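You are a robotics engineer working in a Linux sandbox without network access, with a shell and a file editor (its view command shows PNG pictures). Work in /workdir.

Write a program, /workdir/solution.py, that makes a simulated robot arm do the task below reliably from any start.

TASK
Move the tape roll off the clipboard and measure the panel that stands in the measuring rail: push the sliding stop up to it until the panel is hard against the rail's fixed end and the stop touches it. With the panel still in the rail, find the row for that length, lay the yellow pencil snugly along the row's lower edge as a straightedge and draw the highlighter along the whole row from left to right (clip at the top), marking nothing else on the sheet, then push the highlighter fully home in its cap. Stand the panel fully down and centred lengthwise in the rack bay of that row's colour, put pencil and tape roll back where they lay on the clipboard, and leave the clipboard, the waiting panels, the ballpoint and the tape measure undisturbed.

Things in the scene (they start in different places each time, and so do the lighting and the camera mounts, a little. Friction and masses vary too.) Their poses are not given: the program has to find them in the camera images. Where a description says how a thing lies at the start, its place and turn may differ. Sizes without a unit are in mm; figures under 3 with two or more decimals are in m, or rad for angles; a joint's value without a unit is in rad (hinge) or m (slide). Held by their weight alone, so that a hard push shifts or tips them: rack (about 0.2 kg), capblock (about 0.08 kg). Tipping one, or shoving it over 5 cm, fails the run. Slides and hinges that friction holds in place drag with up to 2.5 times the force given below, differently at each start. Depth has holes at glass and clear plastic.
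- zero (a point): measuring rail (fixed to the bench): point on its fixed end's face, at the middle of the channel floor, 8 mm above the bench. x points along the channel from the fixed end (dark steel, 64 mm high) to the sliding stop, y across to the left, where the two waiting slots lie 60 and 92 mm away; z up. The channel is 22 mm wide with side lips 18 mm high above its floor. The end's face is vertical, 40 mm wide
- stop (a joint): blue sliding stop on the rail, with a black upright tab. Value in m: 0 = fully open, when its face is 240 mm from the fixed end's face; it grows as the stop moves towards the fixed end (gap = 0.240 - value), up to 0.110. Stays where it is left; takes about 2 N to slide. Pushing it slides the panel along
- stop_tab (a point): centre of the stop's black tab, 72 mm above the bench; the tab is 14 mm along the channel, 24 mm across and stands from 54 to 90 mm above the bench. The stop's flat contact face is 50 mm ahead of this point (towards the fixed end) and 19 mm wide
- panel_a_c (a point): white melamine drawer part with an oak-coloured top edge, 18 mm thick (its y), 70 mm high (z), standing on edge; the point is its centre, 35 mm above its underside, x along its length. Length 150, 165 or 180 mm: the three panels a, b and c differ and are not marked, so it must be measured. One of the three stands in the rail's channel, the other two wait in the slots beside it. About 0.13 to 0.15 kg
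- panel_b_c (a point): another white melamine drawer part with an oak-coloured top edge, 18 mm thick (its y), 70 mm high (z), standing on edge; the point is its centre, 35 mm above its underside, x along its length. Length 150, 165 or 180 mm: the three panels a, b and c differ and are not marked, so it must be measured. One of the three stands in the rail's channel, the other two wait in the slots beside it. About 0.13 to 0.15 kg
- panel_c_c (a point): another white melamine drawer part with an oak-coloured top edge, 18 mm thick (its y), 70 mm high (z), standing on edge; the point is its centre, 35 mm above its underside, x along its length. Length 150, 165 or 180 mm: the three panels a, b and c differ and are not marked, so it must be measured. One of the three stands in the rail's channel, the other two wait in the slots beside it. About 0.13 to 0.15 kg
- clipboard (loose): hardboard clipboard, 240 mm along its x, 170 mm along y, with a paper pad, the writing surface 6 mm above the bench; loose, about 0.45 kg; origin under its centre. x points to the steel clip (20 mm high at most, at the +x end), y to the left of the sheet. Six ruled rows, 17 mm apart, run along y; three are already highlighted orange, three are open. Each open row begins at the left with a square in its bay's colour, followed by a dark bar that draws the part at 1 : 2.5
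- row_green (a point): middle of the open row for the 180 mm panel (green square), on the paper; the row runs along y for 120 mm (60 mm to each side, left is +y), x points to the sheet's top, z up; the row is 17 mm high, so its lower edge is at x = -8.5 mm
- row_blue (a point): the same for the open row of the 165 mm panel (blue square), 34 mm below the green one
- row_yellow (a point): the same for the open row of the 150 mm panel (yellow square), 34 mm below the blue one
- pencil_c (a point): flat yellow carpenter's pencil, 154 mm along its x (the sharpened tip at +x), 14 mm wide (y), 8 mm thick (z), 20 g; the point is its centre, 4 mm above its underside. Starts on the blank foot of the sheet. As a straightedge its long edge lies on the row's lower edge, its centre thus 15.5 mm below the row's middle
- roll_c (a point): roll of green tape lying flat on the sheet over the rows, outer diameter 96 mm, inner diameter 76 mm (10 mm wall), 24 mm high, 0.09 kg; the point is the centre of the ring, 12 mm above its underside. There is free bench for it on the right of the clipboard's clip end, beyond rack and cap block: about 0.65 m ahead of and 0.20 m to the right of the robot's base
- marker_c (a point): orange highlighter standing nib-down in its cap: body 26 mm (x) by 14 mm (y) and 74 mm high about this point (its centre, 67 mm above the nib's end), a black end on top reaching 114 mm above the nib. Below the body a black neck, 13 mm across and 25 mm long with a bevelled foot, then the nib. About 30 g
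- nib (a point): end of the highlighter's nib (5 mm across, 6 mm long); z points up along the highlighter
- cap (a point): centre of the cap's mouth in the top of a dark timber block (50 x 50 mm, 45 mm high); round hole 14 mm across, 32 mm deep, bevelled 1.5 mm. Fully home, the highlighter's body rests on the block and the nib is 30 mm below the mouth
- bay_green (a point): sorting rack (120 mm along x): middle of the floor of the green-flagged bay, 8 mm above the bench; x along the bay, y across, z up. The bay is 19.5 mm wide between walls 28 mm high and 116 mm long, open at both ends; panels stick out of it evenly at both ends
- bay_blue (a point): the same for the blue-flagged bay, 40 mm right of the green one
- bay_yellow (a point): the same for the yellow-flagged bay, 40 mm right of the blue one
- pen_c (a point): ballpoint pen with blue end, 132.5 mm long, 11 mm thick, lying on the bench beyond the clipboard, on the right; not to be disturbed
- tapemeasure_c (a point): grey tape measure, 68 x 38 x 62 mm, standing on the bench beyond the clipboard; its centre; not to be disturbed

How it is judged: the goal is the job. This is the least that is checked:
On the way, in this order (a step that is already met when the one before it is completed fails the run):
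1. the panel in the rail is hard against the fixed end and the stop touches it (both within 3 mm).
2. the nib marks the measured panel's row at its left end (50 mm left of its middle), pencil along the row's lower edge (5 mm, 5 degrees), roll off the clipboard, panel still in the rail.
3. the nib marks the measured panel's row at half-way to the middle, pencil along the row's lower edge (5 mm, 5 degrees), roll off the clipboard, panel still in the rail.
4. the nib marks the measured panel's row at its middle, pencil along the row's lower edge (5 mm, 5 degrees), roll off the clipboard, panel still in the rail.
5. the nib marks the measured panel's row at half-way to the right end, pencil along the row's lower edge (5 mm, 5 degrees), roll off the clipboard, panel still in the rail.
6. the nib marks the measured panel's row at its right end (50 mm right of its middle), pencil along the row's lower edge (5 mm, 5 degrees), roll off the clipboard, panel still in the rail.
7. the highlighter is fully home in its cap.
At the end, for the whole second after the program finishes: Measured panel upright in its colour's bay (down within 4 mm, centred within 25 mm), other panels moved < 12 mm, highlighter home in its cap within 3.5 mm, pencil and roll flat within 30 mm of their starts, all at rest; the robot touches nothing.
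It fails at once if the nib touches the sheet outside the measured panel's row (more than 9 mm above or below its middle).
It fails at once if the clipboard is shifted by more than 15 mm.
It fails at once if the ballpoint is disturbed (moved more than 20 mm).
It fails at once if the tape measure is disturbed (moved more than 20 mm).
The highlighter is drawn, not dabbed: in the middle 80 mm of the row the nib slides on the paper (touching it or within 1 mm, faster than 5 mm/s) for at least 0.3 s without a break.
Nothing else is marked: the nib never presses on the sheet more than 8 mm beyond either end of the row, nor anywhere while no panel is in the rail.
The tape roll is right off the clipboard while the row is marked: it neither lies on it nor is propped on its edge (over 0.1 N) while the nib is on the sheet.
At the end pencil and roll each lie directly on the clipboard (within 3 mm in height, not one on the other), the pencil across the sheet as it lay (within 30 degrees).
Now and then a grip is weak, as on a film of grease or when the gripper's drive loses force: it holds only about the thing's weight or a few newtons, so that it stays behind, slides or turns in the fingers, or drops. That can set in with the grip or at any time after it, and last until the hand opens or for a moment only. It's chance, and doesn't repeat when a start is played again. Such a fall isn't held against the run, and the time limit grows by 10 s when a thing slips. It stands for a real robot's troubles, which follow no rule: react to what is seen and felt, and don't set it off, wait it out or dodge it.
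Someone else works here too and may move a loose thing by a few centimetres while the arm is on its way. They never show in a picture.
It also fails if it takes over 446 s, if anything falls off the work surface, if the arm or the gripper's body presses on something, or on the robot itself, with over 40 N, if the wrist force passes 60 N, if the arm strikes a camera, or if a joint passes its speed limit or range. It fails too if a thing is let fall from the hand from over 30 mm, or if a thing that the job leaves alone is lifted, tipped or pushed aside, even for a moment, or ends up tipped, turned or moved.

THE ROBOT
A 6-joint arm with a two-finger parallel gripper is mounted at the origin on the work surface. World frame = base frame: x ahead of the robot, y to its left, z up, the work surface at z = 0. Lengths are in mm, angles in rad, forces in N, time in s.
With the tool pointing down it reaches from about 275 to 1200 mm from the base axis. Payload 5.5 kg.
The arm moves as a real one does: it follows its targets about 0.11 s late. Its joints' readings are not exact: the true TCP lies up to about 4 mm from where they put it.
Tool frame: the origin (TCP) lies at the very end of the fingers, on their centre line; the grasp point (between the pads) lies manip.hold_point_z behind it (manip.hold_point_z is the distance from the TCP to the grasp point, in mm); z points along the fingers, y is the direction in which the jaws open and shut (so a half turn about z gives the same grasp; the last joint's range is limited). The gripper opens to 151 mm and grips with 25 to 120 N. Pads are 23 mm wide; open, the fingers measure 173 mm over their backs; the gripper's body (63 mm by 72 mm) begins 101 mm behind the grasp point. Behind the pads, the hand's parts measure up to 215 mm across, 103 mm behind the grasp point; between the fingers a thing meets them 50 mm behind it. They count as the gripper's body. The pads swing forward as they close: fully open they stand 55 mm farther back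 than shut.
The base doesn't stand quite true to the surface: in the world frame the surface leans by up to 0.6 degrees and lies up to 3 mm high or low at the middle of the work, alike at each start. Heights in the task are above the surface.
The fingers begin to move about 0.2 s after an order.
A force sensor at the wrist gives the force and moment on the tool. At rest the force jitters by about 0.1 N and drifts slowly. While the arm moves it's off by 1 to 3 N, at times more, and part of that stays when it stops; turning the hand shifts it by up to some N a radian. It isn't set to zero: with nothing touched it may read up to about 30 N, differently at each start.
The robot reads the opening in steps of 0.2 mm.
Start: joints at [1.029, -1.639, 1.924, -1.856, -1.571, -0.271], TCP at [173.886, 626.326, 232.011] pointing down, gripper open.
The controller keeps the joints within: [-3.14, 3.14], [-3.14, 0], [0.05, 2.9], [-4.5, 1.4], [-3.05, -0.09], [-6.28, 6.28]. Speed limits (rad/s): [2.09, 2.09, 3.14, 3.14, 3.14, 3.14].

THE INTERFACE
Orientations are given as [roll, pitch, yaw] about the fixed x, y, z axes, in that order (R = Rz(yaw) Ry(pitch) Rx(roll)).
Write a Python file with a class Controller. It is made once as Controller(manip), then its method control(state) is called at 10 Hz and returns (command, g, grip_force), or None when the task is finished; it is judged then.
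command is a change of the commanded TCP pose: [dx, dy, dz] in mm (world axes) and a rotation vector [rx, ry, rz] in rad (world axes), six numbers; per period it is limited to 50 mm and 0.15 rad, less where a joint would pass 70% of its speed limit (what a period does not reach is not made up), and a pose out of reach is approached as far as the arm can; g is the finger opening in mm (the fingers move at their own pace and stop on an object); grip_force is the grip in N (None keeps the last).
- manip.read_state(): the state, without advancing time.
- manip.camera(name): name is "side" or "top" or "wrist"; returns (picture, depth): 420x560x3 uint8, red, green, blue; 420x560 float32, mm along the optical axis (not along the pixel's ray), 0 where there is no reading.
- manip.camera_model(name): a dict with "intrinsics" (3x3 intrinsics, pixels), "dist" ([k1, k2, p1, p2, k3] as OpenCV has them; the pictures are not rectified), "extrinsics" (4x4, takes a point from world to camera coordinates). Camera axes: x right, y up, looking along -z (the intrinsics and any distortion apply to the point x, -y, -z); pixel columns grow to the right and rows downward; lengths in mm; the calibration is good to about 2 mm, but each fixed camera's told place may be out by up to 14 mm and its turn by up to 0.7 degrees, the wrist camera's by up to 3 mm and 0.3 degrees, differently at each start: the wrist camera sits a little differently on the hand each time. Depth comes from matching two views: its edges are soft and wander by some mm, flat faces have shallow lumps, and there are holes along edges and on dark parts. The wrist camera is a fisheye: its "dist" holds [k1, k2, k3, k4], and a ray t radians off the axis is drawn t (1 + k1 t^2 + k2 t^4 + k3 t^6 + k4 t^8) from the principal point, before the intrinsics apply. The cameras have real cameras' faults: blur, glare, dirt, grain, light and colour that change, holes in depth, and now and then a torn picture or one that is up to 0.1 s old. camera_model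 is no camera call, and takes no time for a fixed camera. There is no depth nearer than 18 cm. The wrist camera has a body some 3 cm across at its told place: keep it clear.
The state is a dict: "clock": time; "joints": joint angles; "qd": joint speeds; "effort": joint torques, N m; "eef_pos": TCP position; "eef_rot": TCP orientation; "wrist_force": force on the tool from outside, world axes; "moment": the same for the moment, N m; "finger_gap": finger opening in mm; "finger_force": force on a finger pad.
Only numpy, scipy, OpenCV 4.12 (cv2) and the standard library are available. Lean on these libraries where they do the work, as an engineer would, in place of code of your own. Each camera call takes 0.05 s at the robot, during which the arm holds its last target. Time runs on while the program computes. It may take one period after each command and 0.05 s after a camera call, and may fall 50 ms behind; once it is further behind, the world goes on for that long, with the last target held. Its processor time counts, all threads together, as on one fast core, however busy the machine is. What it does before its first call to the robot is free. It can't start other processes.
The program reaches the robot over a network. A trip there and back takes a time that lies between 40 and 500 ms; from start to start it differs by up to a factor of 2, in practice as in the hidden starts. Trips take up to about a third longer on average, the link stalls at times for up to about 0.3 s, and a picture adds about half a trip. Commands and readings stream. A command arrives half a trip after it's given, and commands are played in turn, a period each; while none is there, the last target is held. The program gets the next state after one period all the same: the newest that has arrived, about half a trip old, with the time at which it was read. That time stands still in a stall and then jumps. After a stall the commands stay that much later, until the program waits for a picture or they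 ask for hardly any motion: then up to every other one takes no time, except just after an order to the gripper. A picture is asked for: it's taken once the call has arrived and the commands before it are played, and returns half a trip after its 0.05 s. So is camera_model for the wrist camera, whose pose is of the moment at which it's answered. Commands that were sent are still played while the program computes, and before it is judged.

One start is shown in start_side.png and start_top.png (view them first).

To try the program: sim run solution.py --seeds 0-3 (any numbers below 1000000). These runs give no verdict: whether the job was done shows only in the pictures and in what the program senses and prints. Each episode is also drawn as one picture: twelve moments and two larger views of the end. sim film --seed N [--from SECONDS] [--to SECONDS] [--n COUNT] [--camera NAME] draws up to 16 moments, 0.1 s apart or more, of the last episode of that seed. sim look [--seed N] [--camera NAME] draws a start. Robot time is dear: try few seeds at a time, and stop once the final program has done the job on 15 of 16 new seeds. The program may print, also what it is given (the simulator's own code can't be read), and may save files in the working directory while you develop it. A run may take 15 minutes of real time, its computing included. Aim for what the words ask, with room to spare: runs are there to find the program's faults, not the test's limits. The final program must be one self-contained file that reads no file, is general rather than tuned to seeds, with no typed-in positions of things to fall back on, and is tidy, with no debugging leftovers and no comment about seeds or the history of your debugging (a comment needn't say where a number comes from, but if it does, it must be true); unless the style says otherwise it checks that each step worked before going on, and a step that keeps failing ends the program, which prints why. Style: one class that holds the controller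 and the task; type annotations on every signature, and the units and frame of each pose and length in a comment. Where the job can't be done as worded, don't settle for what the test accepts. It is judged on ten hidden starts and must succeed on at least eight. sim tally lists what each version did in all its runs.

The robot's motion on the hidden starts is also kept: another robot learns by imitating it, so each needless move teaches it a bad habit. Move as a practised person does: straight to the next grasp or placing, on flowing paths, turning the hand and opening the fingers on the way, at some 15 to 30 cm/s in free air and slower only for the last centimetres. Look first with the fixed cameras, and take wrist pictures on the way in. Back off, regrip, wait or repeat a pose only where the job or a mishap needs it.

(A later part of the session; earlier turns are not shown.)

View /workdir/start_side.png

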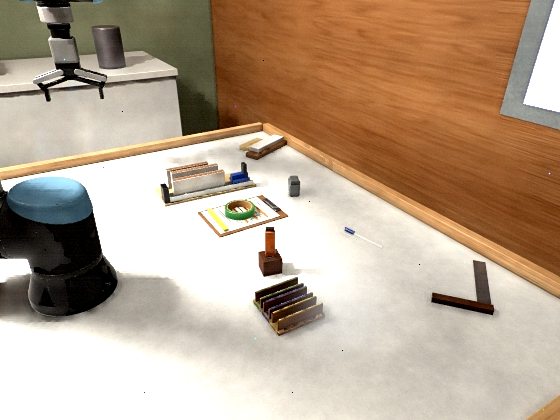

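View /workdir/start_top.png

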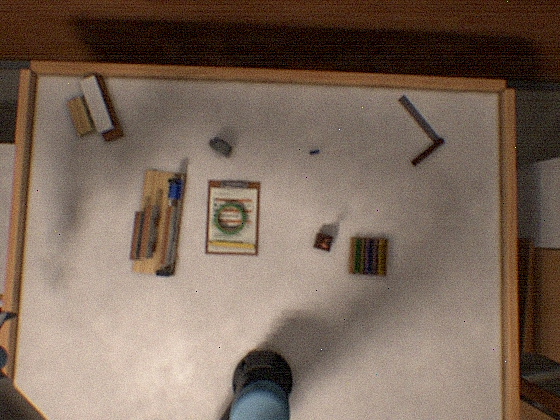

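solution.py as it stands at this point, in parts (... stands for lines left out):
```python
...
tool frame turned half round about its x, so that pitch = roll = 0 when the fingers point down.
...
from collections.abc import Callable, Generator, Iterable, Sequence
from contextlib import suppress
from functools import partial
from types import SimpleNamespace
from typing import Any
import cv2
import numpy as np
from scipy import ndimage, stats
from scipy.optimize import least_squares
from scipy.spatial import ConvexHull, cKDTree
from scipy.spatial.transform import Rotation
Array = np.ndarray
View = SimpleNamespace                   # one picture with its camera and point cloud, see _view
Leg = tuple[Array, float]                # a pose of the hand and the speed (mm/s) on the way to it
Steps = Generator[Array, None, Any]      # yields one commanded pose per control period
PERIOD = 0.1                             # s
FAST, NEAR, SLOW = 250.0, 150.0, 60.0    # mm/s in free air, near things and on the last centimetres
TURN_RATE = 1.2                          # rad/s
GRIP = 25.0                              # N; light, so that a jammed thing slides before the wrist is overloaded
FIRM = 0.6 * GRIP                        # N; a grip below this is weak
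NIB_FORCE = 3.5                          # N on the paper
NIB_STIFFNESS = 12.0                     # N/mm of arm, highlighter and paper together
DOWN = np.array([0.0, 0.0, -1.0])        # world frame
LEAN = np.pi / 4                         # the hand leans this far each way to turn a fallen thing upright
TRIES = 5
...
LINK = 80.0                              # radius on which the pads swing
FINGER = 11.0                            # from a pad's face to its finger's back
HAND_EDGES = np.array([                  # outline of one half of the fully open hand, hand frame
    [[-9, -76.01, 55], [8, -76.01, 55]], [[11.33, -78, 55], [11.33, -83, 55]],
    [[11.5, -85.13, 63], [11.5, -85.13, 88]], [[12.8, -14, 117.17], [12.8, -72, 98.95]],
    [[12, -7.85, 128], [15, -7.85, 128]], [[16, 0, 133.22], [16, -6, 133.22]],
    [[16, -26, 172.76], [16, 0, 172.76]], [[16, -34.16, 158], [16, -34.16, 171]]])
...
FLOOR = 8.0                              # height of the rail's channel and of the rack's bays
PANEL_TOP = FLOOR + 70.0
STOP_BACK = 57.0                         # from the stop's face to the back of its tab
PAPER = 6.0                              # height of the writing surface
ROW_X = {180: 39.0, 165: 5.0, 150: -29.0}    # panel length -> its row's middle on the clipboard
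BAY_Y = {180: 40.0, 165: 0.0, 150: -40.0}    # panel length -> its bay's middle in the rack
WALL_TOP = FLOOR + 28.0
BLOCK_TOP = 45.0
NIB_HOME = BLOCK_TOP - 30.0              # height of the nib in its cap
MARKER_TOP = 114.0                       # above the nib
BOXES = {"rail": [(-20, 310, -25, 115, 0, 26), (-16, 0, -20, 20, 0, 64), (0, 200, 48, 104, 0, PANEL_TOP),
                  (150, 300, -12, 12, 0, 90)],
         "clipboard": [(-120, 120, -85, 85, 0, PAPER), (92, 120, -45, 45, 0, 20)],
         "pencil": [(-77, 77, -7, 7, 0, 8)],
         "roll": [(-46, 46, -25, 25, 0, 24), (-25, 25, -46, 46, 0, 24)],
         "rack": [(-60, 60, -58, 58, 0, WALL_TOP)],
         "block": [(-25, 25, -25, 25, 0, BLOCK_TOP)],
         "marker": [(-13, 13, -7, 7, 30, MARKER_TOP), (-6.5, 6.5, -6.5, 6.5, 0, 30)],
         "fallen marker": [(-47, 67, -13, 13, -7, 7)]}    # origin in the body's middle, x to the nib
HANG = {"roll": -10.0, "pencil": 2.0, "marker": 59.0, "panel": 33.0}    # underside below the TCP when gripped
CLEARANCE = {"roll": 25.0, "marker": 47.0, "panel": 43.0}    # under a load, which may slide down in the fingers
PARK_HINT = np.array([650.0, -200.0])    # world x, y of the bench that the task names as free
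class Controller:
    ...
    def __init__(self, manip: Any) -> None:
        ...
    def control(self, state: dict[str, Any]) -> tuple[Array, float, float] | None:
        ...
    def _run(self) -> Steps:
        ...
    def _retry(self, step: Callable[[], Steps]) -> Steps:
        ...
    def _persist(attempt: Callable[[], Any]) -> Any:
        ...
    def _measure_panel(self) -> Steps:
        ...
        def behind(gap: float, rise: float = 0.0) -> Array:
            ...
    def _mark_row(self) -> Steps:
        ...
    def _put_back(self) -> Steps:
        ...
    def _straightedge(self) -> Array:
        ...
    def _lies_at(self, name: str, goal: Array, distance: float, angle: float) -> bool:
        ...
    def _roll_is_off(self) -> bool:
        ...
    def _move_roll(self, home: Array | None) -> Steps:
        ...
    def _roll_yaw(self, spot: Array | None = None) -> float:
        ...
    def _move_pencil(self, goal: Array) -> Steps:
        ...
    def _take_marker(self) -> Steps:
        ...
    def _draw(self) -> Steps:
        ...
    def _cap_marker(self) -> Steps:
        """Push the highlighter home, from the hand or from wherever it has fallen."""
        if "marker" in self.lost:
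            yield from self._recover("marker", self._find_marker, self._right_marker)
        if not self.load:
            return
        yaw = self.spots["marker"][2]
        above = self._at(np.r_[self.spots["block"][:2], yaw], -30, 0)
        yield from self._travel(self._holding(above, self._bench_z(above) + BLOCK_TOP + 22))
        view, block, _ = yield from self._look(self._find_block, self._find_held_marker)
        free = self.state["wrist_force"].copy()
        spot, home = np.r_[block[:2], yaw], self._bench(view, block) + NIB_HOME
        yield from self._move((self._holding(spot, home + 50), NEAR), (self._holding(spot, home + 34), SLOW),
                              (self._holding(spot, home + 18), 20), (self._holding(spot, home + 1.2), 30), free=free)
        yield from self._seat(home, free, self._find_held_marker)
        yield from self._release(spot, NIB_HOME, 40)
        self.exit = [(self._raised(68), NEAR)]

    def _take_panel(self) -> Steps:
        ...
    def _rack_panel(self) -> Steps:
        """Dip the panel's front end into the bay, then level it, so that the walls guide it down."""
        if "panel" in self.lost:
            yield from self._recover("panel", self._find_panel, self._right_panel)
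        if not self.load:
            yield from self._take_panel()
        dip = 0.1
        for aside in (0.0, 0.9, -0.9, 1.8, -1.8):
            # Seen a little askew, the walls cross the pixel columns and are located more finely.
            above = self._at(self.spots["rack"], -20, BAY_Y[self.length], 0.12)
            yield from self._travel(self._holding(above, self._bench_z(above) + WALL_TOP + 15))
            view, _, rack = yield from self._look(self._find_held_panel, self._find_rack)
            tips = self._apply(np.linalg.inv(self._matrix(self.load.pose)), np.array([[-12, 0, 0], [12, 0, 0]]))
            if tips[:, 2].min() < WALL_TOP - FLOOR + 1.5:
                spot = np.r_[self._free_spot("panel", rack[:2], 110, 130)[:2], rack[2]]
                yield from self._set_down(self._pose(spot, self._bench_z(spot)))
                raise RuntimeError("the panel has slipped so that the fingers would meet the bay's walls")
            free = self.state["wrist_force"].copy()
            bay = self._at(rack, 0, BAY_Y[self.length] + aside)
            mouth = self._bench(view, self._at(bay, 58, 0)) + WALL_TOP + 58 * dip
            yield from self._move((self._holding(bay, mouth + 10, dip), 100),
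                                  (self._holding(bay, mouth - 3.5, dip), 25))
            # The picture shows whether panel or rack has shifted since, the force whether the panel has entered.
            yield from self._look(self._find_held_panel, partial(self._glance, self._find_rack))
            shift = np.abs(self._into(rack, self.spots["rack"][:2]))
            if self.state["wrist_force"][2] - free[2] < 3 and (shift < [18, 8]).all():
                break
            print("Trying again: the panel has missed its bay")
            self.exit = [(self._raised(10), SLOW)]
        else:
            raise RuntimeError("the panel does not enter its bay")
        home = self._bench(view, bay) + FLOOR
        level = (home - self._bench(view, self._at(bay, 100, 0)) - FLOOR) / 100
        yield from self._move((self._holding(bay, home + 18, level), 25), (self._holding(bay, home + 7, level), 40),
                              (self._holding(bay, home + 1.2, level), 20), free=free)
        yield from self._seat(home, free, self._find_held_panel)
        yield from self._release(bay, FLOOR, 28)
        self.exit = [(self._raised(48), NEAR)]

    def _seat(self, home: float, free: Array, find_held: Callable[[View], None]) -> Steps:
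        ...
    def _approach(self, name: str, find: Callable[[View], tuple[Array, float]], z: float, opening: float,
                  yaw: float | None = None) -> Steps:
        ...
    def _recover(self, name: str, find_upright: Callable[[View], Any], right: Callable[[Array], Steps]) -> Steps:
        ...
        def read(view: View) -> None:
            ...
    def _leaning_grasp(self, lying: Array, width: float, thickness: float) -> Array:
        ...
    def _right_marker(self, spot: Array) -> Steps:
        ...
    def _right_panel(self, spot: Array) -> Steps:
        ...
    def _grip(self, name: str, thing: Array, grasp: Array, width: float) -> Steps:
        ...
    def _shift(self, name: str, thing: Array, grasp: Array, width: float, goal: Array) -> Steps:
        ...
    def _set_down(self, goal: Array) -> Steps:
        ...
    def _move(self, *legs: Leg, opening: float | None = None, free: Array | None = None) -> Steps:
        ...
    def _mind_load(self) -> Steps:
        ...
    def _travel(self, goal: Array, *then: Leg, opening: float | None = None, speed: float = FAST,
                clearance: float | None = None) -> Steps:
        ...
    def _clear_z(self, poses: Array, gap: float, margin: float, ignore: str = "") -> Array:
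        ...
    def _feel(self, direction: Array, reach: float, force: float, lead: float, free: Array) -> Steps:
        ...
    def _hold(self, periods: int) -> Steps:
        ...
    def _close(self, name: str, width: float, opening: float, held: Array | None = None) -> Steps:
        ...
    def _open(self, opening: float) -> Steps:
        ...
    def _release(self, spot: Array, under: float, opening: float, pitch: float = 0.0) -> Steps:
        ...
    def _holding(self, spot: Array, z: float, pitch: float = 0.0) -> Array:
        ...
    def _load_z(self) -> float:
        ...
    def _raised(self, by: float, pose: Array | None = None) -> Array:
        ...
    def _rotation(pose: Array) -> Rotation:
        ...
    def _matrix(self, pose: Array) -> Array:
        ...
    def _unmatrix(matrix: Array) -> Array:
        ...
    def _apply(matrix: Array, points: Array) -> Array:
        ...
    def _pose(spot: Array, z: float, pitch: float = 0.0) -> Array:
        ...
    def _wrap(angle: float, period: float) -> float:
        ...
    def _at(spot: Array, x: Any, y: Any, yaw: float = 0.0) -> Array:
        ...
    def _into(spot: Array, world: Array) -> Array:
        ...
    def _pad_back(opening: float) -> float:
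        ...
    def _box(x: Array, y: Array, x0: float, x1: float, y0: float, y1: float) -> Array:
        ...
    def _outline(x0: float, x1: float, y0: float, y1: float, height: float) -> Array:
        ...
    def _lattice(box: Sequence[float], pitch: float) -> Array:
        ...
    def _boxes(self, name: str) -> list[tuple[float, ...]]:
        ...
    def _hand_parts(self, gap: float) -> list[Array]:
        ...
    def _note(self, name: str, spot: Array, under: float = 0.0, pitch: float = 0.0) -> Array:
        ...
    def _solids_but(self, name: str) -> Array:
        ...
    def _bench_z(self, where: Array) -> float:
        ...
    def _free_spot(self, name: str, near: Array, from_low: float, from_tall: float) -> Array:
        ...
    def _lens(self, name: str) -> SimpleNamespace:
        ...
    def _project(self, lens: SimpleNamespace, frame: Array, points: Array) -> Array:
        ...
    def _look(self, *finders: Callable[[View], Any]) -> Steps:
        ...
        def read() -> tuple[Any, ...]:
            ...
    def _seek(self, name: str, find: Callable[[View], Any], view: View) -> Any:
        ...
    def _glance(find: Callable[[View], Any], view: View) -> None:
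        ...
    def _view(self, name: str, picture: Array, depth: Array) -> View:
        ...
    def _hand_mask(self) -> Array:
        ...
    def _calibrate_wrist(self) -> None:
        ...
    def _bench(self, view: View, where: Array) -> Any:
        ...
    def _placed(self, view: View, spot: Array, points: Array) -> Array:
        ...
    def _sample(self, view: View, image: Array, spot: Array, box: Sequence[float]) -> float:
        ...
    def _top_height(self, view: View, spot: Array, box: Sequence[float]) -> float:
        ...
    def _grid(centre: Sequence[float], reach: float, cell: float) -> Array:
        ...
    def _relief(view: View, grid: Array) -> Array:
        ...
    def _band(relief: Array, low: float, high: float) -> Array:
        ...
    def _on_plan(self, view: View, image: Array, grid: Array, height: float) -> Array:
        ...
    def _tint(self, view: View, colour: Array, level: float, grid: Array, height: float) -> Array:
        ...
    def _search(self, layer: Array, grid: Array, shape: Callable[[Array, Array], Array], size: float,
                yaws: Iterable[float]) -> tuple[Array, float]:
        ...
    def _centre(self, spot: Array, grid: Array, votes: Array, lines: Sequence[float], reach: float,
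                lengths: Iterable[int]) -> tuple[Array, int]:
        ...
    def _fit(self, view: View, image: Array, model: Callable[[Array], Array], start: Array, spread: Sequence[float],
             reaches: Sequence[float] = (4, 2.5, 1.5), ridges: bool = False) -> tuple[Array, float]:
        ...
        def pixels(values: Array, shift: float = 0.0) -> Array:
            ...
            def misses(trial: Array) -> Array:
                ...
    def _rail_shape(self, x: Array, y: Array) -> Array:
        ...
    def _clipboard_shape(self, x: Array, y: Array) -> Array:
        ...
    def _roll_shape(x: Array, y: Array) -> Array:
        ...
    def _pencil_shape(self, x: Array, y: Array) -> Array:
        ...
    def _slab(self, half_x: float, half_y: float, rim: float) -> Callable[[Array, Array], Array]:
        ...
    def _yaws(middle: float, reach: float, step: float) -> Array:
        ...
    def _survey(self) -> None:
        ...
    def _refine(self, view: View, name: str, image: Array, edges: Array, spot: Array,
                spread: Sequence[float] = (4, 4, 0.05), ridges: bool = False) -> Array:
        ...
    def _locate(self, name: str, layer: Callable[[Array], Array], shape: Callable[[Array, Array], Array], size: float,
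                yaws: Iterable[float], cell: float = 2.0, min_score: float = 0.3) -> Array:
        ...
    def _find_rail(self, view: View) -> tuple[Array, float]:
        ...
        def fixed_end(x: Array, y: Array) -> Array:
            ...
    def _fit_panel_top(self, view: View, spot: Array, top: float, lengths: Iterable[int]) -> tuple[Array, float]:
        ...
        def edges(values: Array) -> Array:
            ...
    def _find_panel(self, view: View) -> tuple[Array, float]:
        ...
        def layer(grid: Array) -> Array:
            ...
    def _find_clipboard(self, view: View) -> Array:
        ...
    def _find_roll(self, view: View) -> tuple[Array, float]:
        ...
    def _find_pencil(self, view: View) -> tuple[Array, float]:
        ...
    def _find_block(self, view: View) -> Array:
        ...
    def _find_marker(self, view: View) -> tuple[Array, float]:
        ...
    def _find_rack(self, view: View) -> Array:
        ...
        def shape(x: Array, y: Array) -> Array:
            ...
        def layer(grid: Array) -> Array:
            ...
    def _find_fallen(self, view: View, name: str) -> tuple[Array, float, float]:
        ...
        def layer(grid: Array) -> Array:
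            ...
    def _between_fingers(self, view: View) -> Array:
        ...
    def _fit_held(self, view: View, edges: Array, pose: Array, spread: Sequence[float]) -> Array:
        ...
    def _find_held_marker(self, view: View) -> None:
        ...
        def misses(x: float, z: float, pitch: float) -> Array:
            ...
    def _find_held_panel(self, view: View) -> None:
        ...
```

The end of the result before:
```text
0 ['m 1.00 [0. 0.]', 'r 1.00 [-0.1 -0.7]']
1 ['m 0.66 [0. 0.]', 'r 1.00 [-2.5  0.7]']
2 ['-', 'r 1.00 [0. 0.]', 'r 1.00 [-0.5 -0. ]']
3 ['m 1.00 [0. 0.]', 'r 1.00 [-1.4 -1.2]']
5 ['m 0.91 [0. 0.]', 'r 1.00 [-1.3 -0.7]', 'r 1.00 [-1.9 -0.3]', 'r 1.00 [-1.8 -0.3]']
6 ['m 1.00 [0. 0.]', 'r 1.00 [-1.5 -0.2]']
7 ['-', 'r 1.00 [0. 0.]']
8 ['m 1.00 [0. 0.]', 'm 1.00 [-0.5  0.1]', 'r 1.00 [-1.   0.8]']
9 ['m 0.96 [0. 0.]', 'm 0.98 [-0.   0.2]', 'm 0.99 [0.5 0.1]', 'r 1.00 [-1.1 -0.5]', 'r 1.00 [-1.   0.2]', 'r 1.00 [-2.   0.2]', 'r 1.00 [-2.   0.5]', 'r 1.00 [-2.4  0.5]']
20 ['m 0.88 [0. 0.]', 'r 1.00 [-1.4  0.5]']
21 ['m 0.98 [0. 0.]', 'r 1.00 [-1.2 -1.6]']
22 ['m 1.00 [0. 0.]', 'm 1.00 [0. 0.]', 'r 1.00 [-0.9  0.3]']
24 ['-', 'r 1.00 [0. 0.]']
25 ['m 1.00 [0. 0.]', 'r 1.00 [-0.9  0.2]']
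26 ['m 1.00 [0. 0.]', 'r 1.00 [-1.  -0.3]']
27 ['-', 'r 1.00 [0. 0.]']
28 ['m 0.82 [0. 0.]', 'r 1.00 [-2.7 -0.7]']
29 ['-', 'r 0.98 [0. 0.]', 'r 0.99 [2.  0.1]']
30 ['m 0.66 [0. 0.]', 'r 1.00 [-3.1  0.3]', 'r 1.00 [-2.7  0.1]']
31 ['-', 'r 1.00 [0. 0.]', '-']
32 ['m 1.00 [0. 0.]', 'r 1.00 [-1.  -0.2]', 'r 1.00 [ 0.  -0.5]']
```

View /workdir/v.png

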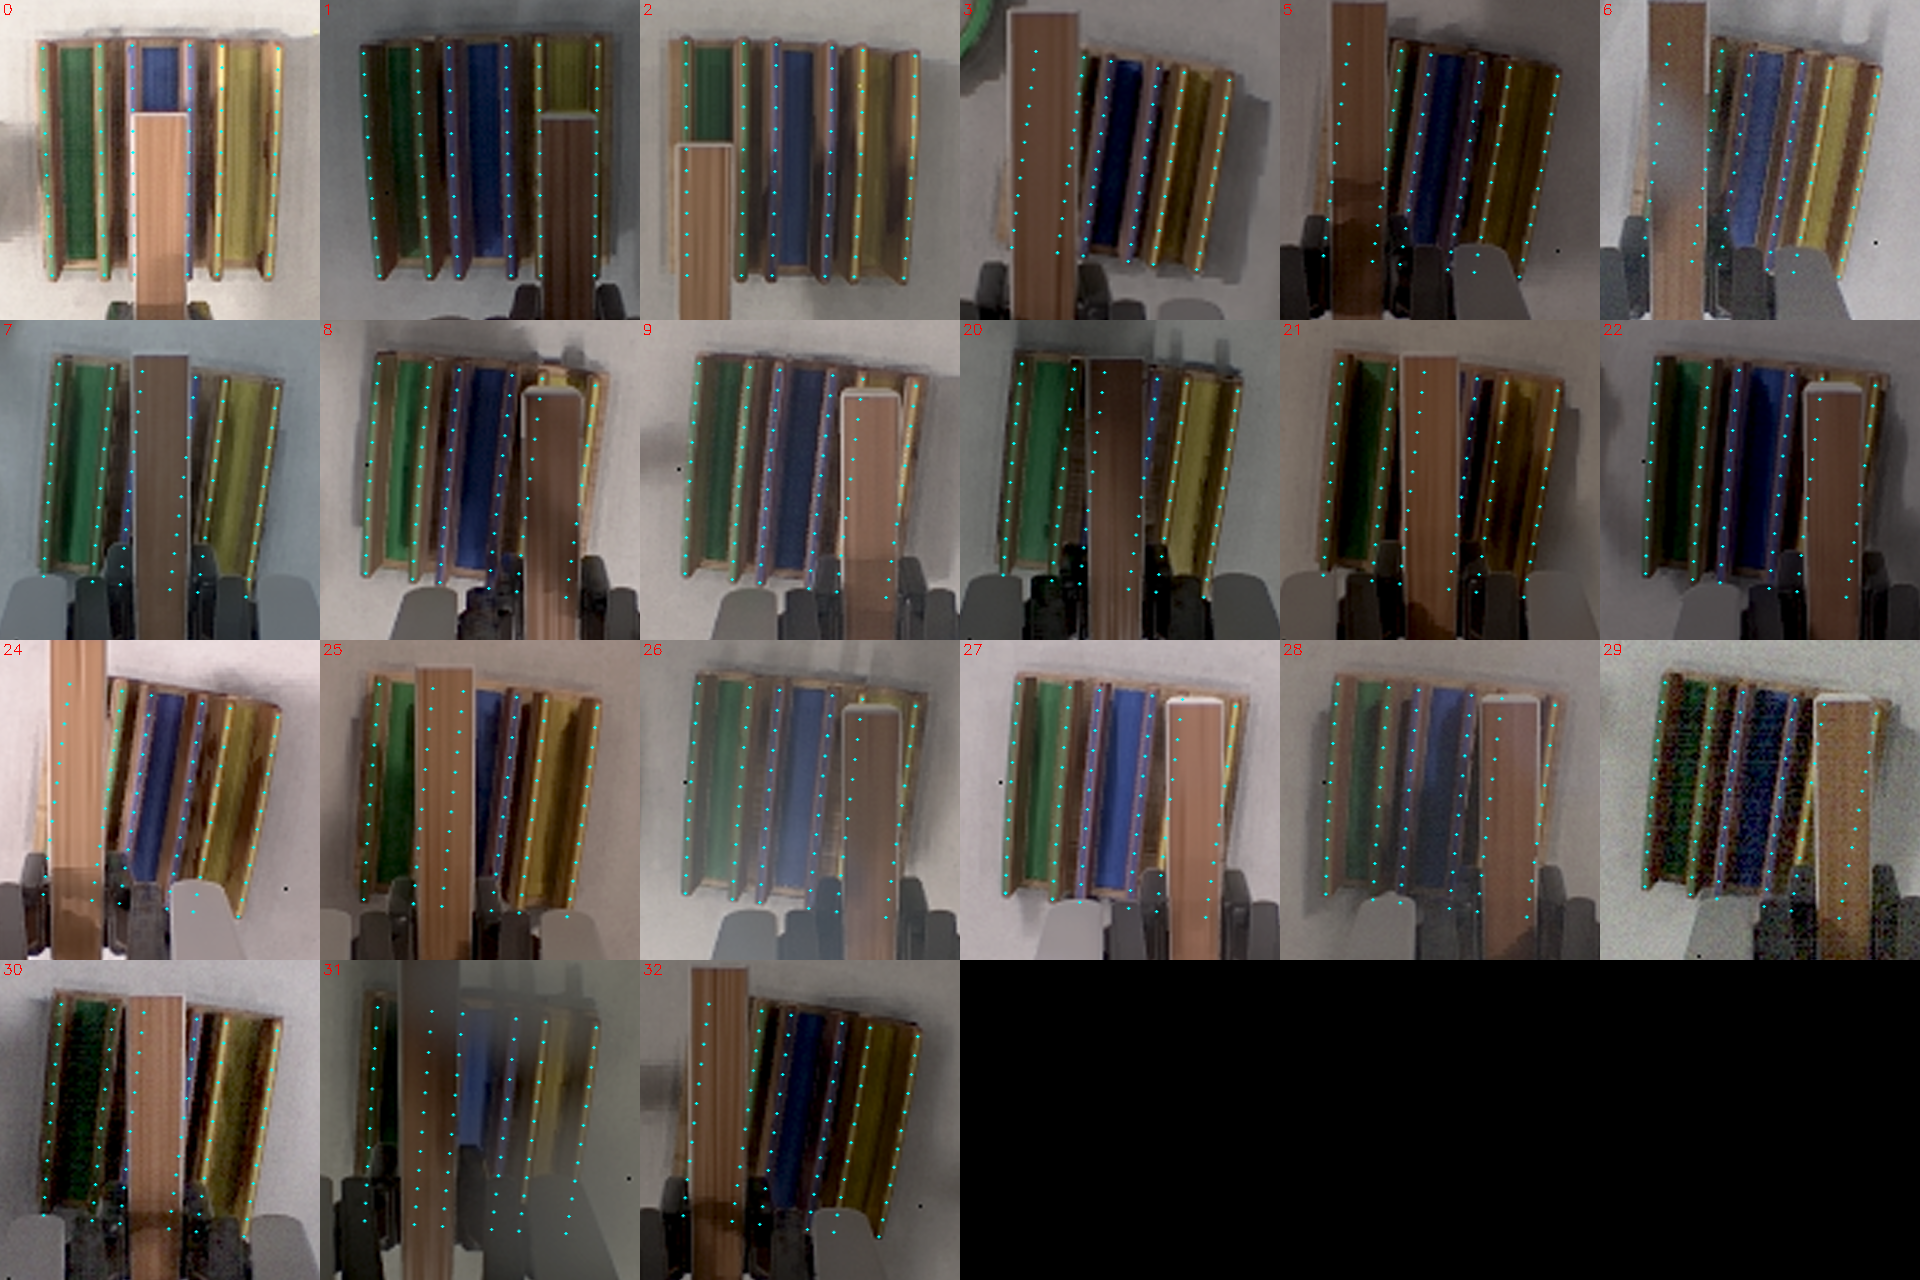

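```bash
cd /workdir && python3 - <<'E'
exec(open('ed.py').read())
rep('''        above = self._at(np.r_[self.spots["block"][:2], yaw], -30, 0)''','''        above = self._at(np.r_[self.spots["block"][:2], yaw], -85 if "block" in self.lost else -30, 0)''')
rep("self._look(self._find_block, self._find_held_marker)",'self._look(partial(self._seek, "block", self._find_block),\n                                               self._find_held_marker)')
rep('''        dip = 0.1
''','''        if "rack" in self.lost:
            yield from self._travel(self._holding(self._at(self.spots["rack"], -110, 0), WALL_TOP + 50))
            yield from self._look(self._find_rack)
        dip = 0.1    # rad
''')
rep("view, _, rack = yield from self._look(self._find_held_panel, self._find_rack)",'view, _, rack = yield from self._look(self._find_held_panel, partial(self._seek, "rack", self._find_rack))')
done()
E
pyflakes solution.py; awk 'length>120{print NR": "$0}' solution.py; sed -n 1,385p solution.py
```

```text
"""Measure a panel, highlight its row on the cutting list and sort it into the rack.

Lengths are in mm, angles in rad, forces in N and times in s.
A "spot" is a thing's place on the bench: [x, y, yaw], in the world frame unless said otherwise.
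A "pose" is [x, y, z, yaw, pitch, roll], likewise. The hand's pose is that of the "hand frame": the
tool frame turned half round about its x, so that pitch = roll = 0 when the fingers point down.
A "height" is measured from the bench, a "z" in the world frame.
A "box" is (x0, x1, y0, y1, z0, z1) in the frame of the thing that it belongs to.
"""
from collections.abc import Callable, Generator, Iterable, Sequence
from contextlib import suppress
from functools import partial
from types import SimpleNamespace
from typing import Any

import cv2
import numpy as np
from scipy import ndimage, stats
from scipy.optimize import least_squares
from scipy.spatial import ConvexHull, cKDTree
from scipy.spatial.transform import Rotation

Array = np.ndarray
View = SimpleNamespace                   # one picture with its camera and point cloud, see _view
Leg = tuple[Array, float]                # a pose of the hand and the speed (mm/s) on the way to it
Steps = Generator[Array, None, Any]      # yields one commanded pose per control period

PERIOD = 0.1                             # s
FAST, NEAR, SLOW = 250.0, 150.0, 60.0    # mm/s in free air, near things and on the last centimetres
TURN_RATE = 1.2                          # rad/s
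GRIP = 25.0                              # N; light, so that a jammed thing slides before the wrist is overloaded
FIRM = 0.6 * GRIP                        # N; a grip below this is weak
NIB_FORCE = 3.5                          # N on the paper
NIB_STIFFNESS = 12.0                     # N/mm of arm, highlighter and paper together
DOWN = np.array([0.0, 0.0, -1.0])        # world frame
LEAN = np.pi / 4                         # the hand leans this far each way to turn a fallen thing upright
TRIES = 5

# The hand, mm.
LINK = 80.0                              # radius on which the pads swing
FINGER = 11.0                            # from a pad's face to its finger's back
HAND_EDGES = np.array([                  # outline of one half of the fully open hand, hand frame
    [[-9, -76.01, 55], [8, -76.01, 55]], [[11.33, -78, 55], [11.33, -83, 55]],
    [[11.5, -85.13, 63], [11.5, -85.13, 88]], [[12.8, -14, 117.17], [12.8, -72, 98.95]],
    [[12, -7.85, 128], [15, -7.85, 128]], [[16, 0, 133.22], [16, -6, 133.22]],
    [[16, -26, 172.76], [16, 0, 172.76]], [[16, -34.16, 158], [16, -34.16, 171]]])

# The things, mm, each in its own frame, whose origin lies on its underside.
FLOOR = 8.0                              # height of the rail's channel and of the rack's bays
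PANEL_TOP = FLOOR + 70.0
STOP_BACK = 57.0                         # from the stop's face to the back of its tab
PAPER = 6.0                              # height of the writing surface
ROW_X = {180: 39.0, 165: 5.0, 150: -29.0}    # panel length -> its row's middle on the clipboard
BAY_Y = {180: 40.0, 165: 0.0, 150: -40.0}    # panel length -> its bay's middle in the rack
WALL_TOP = FLOOR + 28.0
BLOCK_TOP = 45.0
NIB_HOME = BLOCK_TOP - 30.0              # height of the nib in its cap
MARKER_TOP = 114.0                       # above the nib
BOXES = {"rail": [(-20, 310, -25, 115, 0, 26), (-16, 0, -20, 20, 0, 64), (0, 200, 48, 104, 0, PANEL_TOP),
                  (150, 300, -12, 12, 0, 90)],
         "clipboard": [(-120, 120, -85, 85, 0, PAPER), (92, 120, -45, 45, 0, 20)],
         "pencil": [(-77, 77, -7, 7, 0, 8)],
         "roll": [(-46, 46, -25, 25, 0, 24), (-25, 25, -46, 46, 0, 24)],
         "rack": [(-60, 60, -58, 58, 0, WALL_TOP)],
         "block": [(-25, 25, -25, 25, 0, BLOCK_TOP)],
         "marker": [(-13, 13, -7, 7, 30, MARKER_TOP), (-6.5, 6.5, -6.5, 6.5, 0, 30)],
         "fallen marker": [(-47, 67, -13, 13, -7, 7)]}    # origin in the body's middle, x to the nib
HANG = {"roll": -10.0, "pencil": 2.0, "marker": 59.0, "panel": 33.0}    # underside below the TCP when gripped
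CLEARANCE = {"roll": 25.0, "marker": 47.0, "panel": 43.0}    # under a load, which may slide down in the fingers
PARK_HINT = np.array([650.0, -200.0])    # world x, y of the bench that the task names as free


class Controller:
    """Runs the job as a generator that yields the commanded TCP pose for each period."""

    def __init__(self, manip: Any) -> None:
        self.manip = manip
        self.state: dict[str, Any] = {}
        self.pose = np.zeros(6)                      # commanded pose of the hand
        self.step = np.zeros(6)                      # its change in the last period
        self.exit: list[Leg] = []                    # way out of the last place, joined to the next move
        self.opening = 151.0                         # commanded finger opening, mm
        self.load: SimpleNamespace | None = None     # the held thing, see _close
        self.lost: set[str] = set()                  # things that were dropped or are not where expected
        self.lenses: dict[str, SimpleNamespace] = {}
        self.mount = np.eye(4)                       # wrist camera in the hand frame
        self.spots: dict[str, Array] = {}            # where each thing was last seen or put
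        self.homes: dict[str, Array] = {}            # start spots of roll and pencil, clipboard frame
        self.solids: dict[str, Array] = {}           # obstacles as rows of world x, y and height
        self.levels: list[Array] = []                # bench under the wrist camera: world x, y, z, slopes
        self.length = 0                              # of the measured panel, mm
        self.job = self._run()

    def control(self, state: dict[str, Any]) -> tuple[Array, float, float] | None:
        """The TCP's next step (mm and rotation vector, world axes), finger opening (mm) and grip (N)."""
        self.state = state
        try:
            goal = next(self.job)
        except StopIteration:
            return None
        except RuntimeError as reason:
            print(f"Stopped: {reason}")
            return None
        turn = self._rotation(goal) * self._rotation(self.pose).inv()
        command = np.r_[goal[:3] - self.pose[:3], turn.as_rotvec()]
        self.step, self.pose = goal - self.pose, goal.copy()
        return command, self.opening, GRIP

    # ------------------------------------------------------------------ the job

    def _run(self) -> Steps:
        self.pose = np.r_[self.state["eef_pos"], self.state["eef_rot"][2], 0.0, 0.0]
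        self._persist(self._calibrate_wrist)
        self._persist(self._survey)
        for step in (self._measure_panel, self._mark_row, self._cap_marker, self._rack_panel, self._put_back):
            yield from self._retry(step)
        print("Done")

    def _retry(self, step: Callable[[], Steps]) -> Steps:
        """Run a step, and again from where it left things if it fails."""
        for _ in range(TRIES - 1):
            try:
                return (yield from step())
            except RuntimeError as reason:
                print(f"Trying again: {reason}")
        return (yield from step())

    @staticmethod
    def _persist(attempt: Callable[[], Any]) -> Any:
        """Take and read a picture, and another if the first one cannot be read."""
        try:
            return attempt()
        except RuntimeError as reason:
            print(f"Looking again: {reason}")
        return attempt()

    def _measure_panel(self) -> Steps:
        """Push the stop home with the back of a finger and read the length from where it ends."""
        yield from self._travel(self._pose(self._at(self.spots["rail"], 170, -45, np.pi / 2), 120), opening=0)
        view, (rail, seen) = yield from self._look(self._find_rail)
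        free = self.state["wrist_force"].copy()
        z = self._bench(view, self._at(rail, 240, 0)) + 72

        def behind(gap: float, rise: float = 0.0) -> Array:
            return self._pose(self._at(rail, gap + STOP_BACK + FINGER, 0, np.pi / 2), z + rise)

        expected = min(ROW_X, key=lambda length: abs(length - seen))
        yield from self._move((behind(250, 38), FAST), (behind(256), NEAR), (behind(expected + 10), SLOW),
                              (behind(expected + 0.5), 25))
        pressed = yield from self._feel(-np.array([np.cos(rail[2]), np.sin(rail[2]), 0.0]), 20, 9, 2.5, free)
        gap = self._into(rail, self.pose[:2])[0] - STOP_BACK - FINGER
        self.exit = [(behind(gap + 10, 3), SLOW), (behind(gap + 12, 36), FAST)]
        if not pressed or abs(gap - expected) > 5:
            raise RuntimeError(f"the stop ends at {gap:.0f} mm, but the panel looks {seen:.0f} mm long")
        self.length = expected
        self._note("panel", self._at(rail, expected / 2, 0), FLOOR)
        print(f"The panel measures {gap:.1f} mm: it is the {expected} mm part")

    def _mark_row(self) -> Steps:
        """Clear the sheet, lay the straightedge and draw; the highlighter stays in the hand."""
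        if self.load or "marker" in self.lost:
            yield from self._cap_marker()
        if "roll" in self.lost or not self._roll_is_off():
            yield from self._move_roll(None)
        if "pencil" in self.lost or not self._lies_at("pencil", self._straightedge(), 2.0, 0.025):
            yield from self._move_pencil(self._straightedge())
        yield from self._take_marker()
        yield from self._draw()

    def _put_back(self) -> Steps:
        """Return pencil and roll to where they lay, and see that they lie there."""
        if "pencil" in self.lost or not self._lies_at("pencil", self.homes["pencil"], 8.0, 0.15):
            yield from self._move_pencil(self.homes["pencil"])
        if "roll" in self.lost or not self._lies_at("roll", self.homes["roll"], 8.0, np.inf):
            yield from self._move_roll(self.homes["roll"])
        yield from self._move((self._pose(self._at(self.pose[[0, 1, 3]], -35, 0), self.pose[2] + 90), NEAR))
        *_, (_, under) = yield from self._look(self._find_clipboard, partial(self._seek, "pencil", self._find_pencil),
                                               partial(self._seek, "roll", self._find_roll))
        if not (self._lies_at("pencil", self.homes["pencil"], 8.0, 0.15) and abs(under - PAPER) < 3
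                and self._lies_at("roll", self.homes["roll"], 8.0, np.inf)):
            raise RuntimeError("pencil or roll does not lie where it started")

    def _straightedge(self) -> Array:
        """The pencil's spot along the lower edge of the measured panel's row, clipboard frame."""
        return np.array([ROW_X[self.length] - 15.5, 0.0, np.pi / 2])

    def _lies_at(self, name: str, goal: Array, distance: float, angle: float) -> bool:
        """Whether a thing is within `distance` mm across and `angle` rad of a spot in the clipboard frame."""
        along, across, turn = self._into(self._at(self.spots["clipboard"], *goal), self.spots[name])
        return abs(along) < 12 and abs(across) < distance and abs(self._wrap(turn, np.pi)) < angle

    def _roll_is_off(self) -> bool:
        beyond = np.abs(self._into(self.spots["clipboard"], self.spots["roll"][:2])) - [120, 85]
        return bool(np.linalg.norm(np.maximum(beyond, 0)) > 48 + 4)

    def _move_roll(self, home: Array | None) -> Steps:
        """Carry the roll to `home`, a spot in the clipboard frame, or else to free bench."""
        view, roll, under = yield from self._approach("roll", self._find_roll, 45, 120, self._roll_yaw())
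        if "roll" not in self.homes:
            self.homes["roll"] = self._into(self._find_clipboard(view), roll)
        if home is None:
            goal, height = self._free_spot("roll", PARK_HINT, 88, 125), 0.0
        else:
            goal, height = self._at(self.spots["clipboard"], *home), PAPER
        grasp = self._pose(np.r_[roll[:2], self._roll_yaw()], self._bench(view, roll) + under + HANG["roll"])
        yield from self._move((self._raised(22, grasp), NEAR), (grasp, SLOW))
        yield from self._close("roll", 96, 89)
        self.exit = [(self._raised(7), SLOW)]
        goal = np.r_[goal[:2], self._roll_yaw(goal)]
        place = self._holding(goal, self._bench_z(goal) + height + 1)
        # Nothing is in the way off the clipboard, so the roll is kept low; on the way back it has to clear the edge.
        low = home is None and under > 4
        yield from self._travel(self._raised(12, place), (place, 35), clearance=7 if low else None)
        yield from self._release(goal, height, 120)

    def _roll_yaw(self, spot: Array | None = None) -> float:
        """The hand's yaw around the roll: jaws along the sheet, or as near to that as leaves them room."""
        spot = self.spots["roll"] if spot is None else spot
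        yaws = self.spots["clipboard"][2] + np.pi / 2 - np.radians([0, 30, -30, 60, -60, 90])
        needs = self._clear_z(np.array([self._pose(np.r_[spot[:2], yaw], 0) for yaw in yaws]), 120, 4, "roll")
        return yaws[np.argmax(needs < needs.min() + 4)]

    def _move_pencil(self, goal: Array) -> Steps:
        """Lay the pencil at `goal`, a spot in the clipboard frame."""
        view, pencil, under = yield from self._approach("pencil", self._find_pencil, 55, 32)
        board = self._find_clipboard(view)
        self.homes.setdefault("pencil", self._into(board, pencil))
        goal = self._at(board, *goal)
        grasp = self._pose(pencil, self._bench(view, pencil) + under + HANG["pencil"])
        yield from self._move((self._raised(18, grasp), NEAR), (grasp, 40))
        yield from self._close("pencil", 13, 4)
        bench = self._bench(view, pencil) + self._bench_z(goal) - self._bench_z(pencil)
        place = self._holding(goal, bench + PAPER + 0.5)
        self.exit = [(self._raised(4), 30)]
        yield from self._travel(self._raised(4, place), (place, 20), speed=NEAR, clearance=4 if under > 4 else None)
        yield from self._release(goal, PAPER, 32)

    def _take_marker(self) -> Steps:
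        """Grip the highlighter by its flat sides and draw it out of its cap."""
        view, marker, nib = yield from self._approach("marker", self._find_marker, 150, 40)
        grasp = self._pose(marker, self._bench(view, marker) + nib + HANG["marker"])
        yield from self._move((self._raised(70, grasp), NEAR), (self._raised(20, grasp), NEAR), (grasp, SLOW))
        yield from self._close("marker", 13, 4)
        # Straight up until even a highlighter that has slid down in the fingers is out of its cap.
        self.exit = [(self._raised(25), SLOW), (self._raised(85), NEAR)]

    def _draw(self) -> Steps:
        """Draw the held highlighter along the row under a light, felt pressure."""
        x, board = ROW_X[self.length], self.spots["clipboard"]
        yield from self._travel(self._holding(self._at(board, x - 32, 45), self._bench_z(board) + PAPER + 25))
        view, _, board, *_ = yield from self._look(self._find_held_marker, self._find_clipboard,
                                                   partial(self._seek, "pencil", self._find_pencil),
                                                   partial(self._glance, self._find_roll))
        if not (self._lies_at("pencil", self._straightedge(), 2.0, 0.025) and self._roll_is_off()):
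            raise RuntimeError("the pencil is not along the row, or the roll is on the clipboard")
        if abs(self.load.pose[2] + HANG["marker"]) > 25 or abs(self.load.pose[4]) > 0.15:
            raise RuntimeError("the highlighter has slipped too far to draw with")
        if self.state["finger_force"] < FIRM:
            raise RuntimeError("the grip on the highlighter is too weak to draw with")
        free = self.state["wrist_force"].copy()
        left, right = self._at(board, x, 59), self._at(board, x, -59)
        paper = self._bench(view, left) + PAPER
        yield from self._move((self._holding(left, paper + 32), NEAR), (self._holding(left, paper + 9), 80),
                              (self._holding(left, paper + 1.2), 25))
        if not (yield from self._feel(DOWN, 4, 2, 0.7, free)):
            self.exit = [(self._raised(20), SLOW)]
            raise RuntimeError("the nib does not press on the paper")
        start = self._raised(-NIB_FORCE / NIB_STIFFNESS)
        stroke = np.r_[(right - left)[:2], self._bench_z(right) - self._bench_z(left), 0, 0, 0]
        shares = np.convolve(np.clip(np.arange(-4, 42) / 38, 0, 1), np.ones(4) / 4, "valid")
        trim, forces = 0.0, []
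        for index, share in enumerate(shares):
            if index > 5:
                forces.append(self.state["wrist_force"][2] - free[2])
                trim = np.clip(trim + 0.12 * (forces[-1] - NIB_FORCE) / NIB_STIFFNESS, -1.5, 1.0)
                if forces[-1] > 4 * NIB_FORCE:
                    break
            yield self._raised(trim, start + share * stroke)
        self.exit = [(self._raised(20), SLOW)]
        if ndimage.maximum_filter1d(forces, 3).min() < 0.7 or forces[-1] > 4 * NIB_FORCE:
            raise RuntimeError("the nib did not keep a light pressure on the paper during the stroke")

    def _cap_marker(self) -> Steps:
        """Push the highlighter home, from the hand or from wherever it has fallen."""
        if "marker" in self.lost:
            yield from self._recover("marker", self._find_marker, self._right_marker)
        if not self.load:
            return
        yaw = self.spots["marker"][2]
        above = self._at(np.r_[self.spots["block"][:2], yaw], -85 if "block" in self.lost else -30, 0)
        yield from self._travel(self._holding(above, self._bench_z(above) + BLOCK_TOP + 22))
        view, block, _ = yield from self._look(partial(self._seek, "block", self._find_block),
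                                               self._find_held_marker)
        free = self.state["wrist_force"].copy()
        spot, home = np.r_[block[:2], yaw], self._bench(view, block) + NIB_HOME
        yield from self._move((self._holding(spot, home + 50), NEAR), (self._holding(spot, home + 34), SLOW),
                              (self._holding(spot, home + 18), 20), (self._holding(spot, home + 1.2), 30), free=free)
        yield from self._seat(home, free, self._find_held_marker)
        yield from self._release(spot, NIB_HOME, 40)
        self.exit = [(self._raised(68), NEAR)]

    def _take_panel(self) -> Steps:
        """Grip the upright panel at the middle of its top and lift it."""
        view, panel, under = yield from self._approach("panel", self._find_panel, 110, 36)
        grasp = self._pose(panel, self._bench(view, panel) + under + HANG["panel"])
        yield from self._move((self._raised(44, grasp), NEAR), (grasp, SLOW))
        yield from self._close("panel", 17.5, 8)
        # Lifting a little towards the stop, which gives way, keeps the panel from binding on the fixed end.
        self.exit = [(self._pose(self._at(panel, 0.7, 0), grasp[2] + 20), SLOW),
                     (self._pose(self._at(panel, 2, 0), grasp[2] + 65), NEAR)]

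    def _rack_panel(self) -> Steps:
        """Dip the panel's front end into the bay, then level it, so that the walls guide it down."""
        if "panel" in self.lost:
            yield from self._recover("panel", self._find_panel, self._right_panel)
        if not self.load:
            yield from self._take_panel()
        if "rack" in self.lost:
            yield from self._travel(self._holding(self._at(self.spots["rack"], -110, 0), WALL_TOP + 50))
            yield from self._look(self._find_rack)
        dip = 0.1    # rad
        for aside in (0.0, 0.9, -0.9, 1.8, -1.8):
            # Seen a little askew, the walls cross the pixel columns and are located more finely.
            above = self._at(self.spots["rack"], -20, BAY_Y[self.length], 0.12)
            yield from self._travel(self._holding(above, self._bench_z(above) + WALL_TOP + 15))
            view, _, rack = yield from self._look(self._find_held_panel, partial(self._seek, "rack", self._find_rack))
            tips = self._apply(np.linalg.inv(self._matrix(self.load.pose)), np.array([[-12, 0, 0], [12, 0, 0]]))
            if tips[:, 2].min() < WALL_TOP - FLOOR + 1.5:
                spot = np.r_[self._free_spot("panel", rack[:2], 110, 130)[:2], rack[2]]
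                yield from self._set_down(self._pose(spot, self._bench_z(spot)))
                raise RuntimeError("the panel has slipped so that the fingers would meet the bay's walls")
            free = self.state["wrist_force"].copy()
            bay = self._at(rack, 0, BAY_Y[self.length] + aside)
            mouth = self._bench(view, self._at(bay, 58, 0)) + WALL_TOP + 58 * dip
            yield from self._move((self._holding(bay, mouth + 10, dip), 100),
                                  (self._holding(bay, mouth - 3.5, dip), 25))
            # The picture shows whether panel or rack has shifted since, the force whether the panel has entered.
            yield from self._look(self._find_held_panel, partial(self._glance, self._find_rack))
            shift = np.abs(self._into(rack, self.spots["rack"][:2]))
            if self.state["wrist_force"][2] - free[2] < 3 and (shift < [18, 8]).all():
                break
            print("Trying again: the panel has missed its bay")
            self.exit = [(self._raised(10), SLOW)]
        else:
            raise RuntimeError("the panel does not enter its bay")
        home = self._bench(view, bay) + FLOOR
        level = (home - self._bench(view, self._at(bay, 100, 0)) - FLOOR) / 100
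        yield from self._move((self._holding(bay, home + 18, level), 25), (self._holding(bay, home + 7, level), 40),
                              (self._holding(bay, home + 1.2, level), 20), free=free)
        yield from self._seat(home, free, self._find_held_panel)
        yield from self._release(bay, FLOOR, 28)
        self.exit = [(self._raised(48), NEAR)]

    def _seat(self, home: float, free: Array, find_held: Callable[[View], None]) -> Steps:
        """Press the held thing down until it rests with its underside at world z = `home`."""
        felt = yield from self._feel(DOWN, 4, 5, 0.7, free)
        if not felt or abs(self._load_z() - home) > 2:
            yield from self._look(find_held)
            # Too high means not seated; a little too low, that it has slid up between weak fingers.
            if not -8 < self._load_z() - home < 2.5:
                self.exit = [(self._raised(40), SLOW)]
                raise RuntimeError(f"the {self.load.name} is not fully down")

    def _approach(self, name: str, find: Callable[[View], tuple[Array, float]], z: float, opening: float,
                  yaw: float | None = None) -> Steps:
        """Go just behind a thing at world `z`, in line with it or at the world `yaw`, and find it.

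        Gives the view, the thing's spot and the height of its underside. Closes in if it has moved far.
        """
        for _ in range(TRIES):
            assumed, lost = self.spots[name], name in self.lost
            behind = self._at(assumed, -25, 0) if yaw is None else self._at(np.r_[assumed[:2], yaw], -20, 0)
            yield from self._travel(self._pose(behind, max(z, 160) if lost else z), opening=opening)
            view, (spot, under) = yield from self._look(partial(self._seek, name, find))
            if not lost and np.linalg.norm((spot - assumed)[:2]) < 60:
                return view, spot, under
        raise RuntimeError(f"the {name} does not stay in place")

    # ------------------------------------------------------------------ after a fall

    def _recover(self, name: str, find_upright: Callable[[View], Any], right: Callable[[Array], Steps]) -> Steps:
        """Look for a dropped thing; if it has fallen over, take it to free bench and stand it up."""
        def read(view: View) -> None:
            self._glance(find_upright, view)
            if name in self.lost:
```

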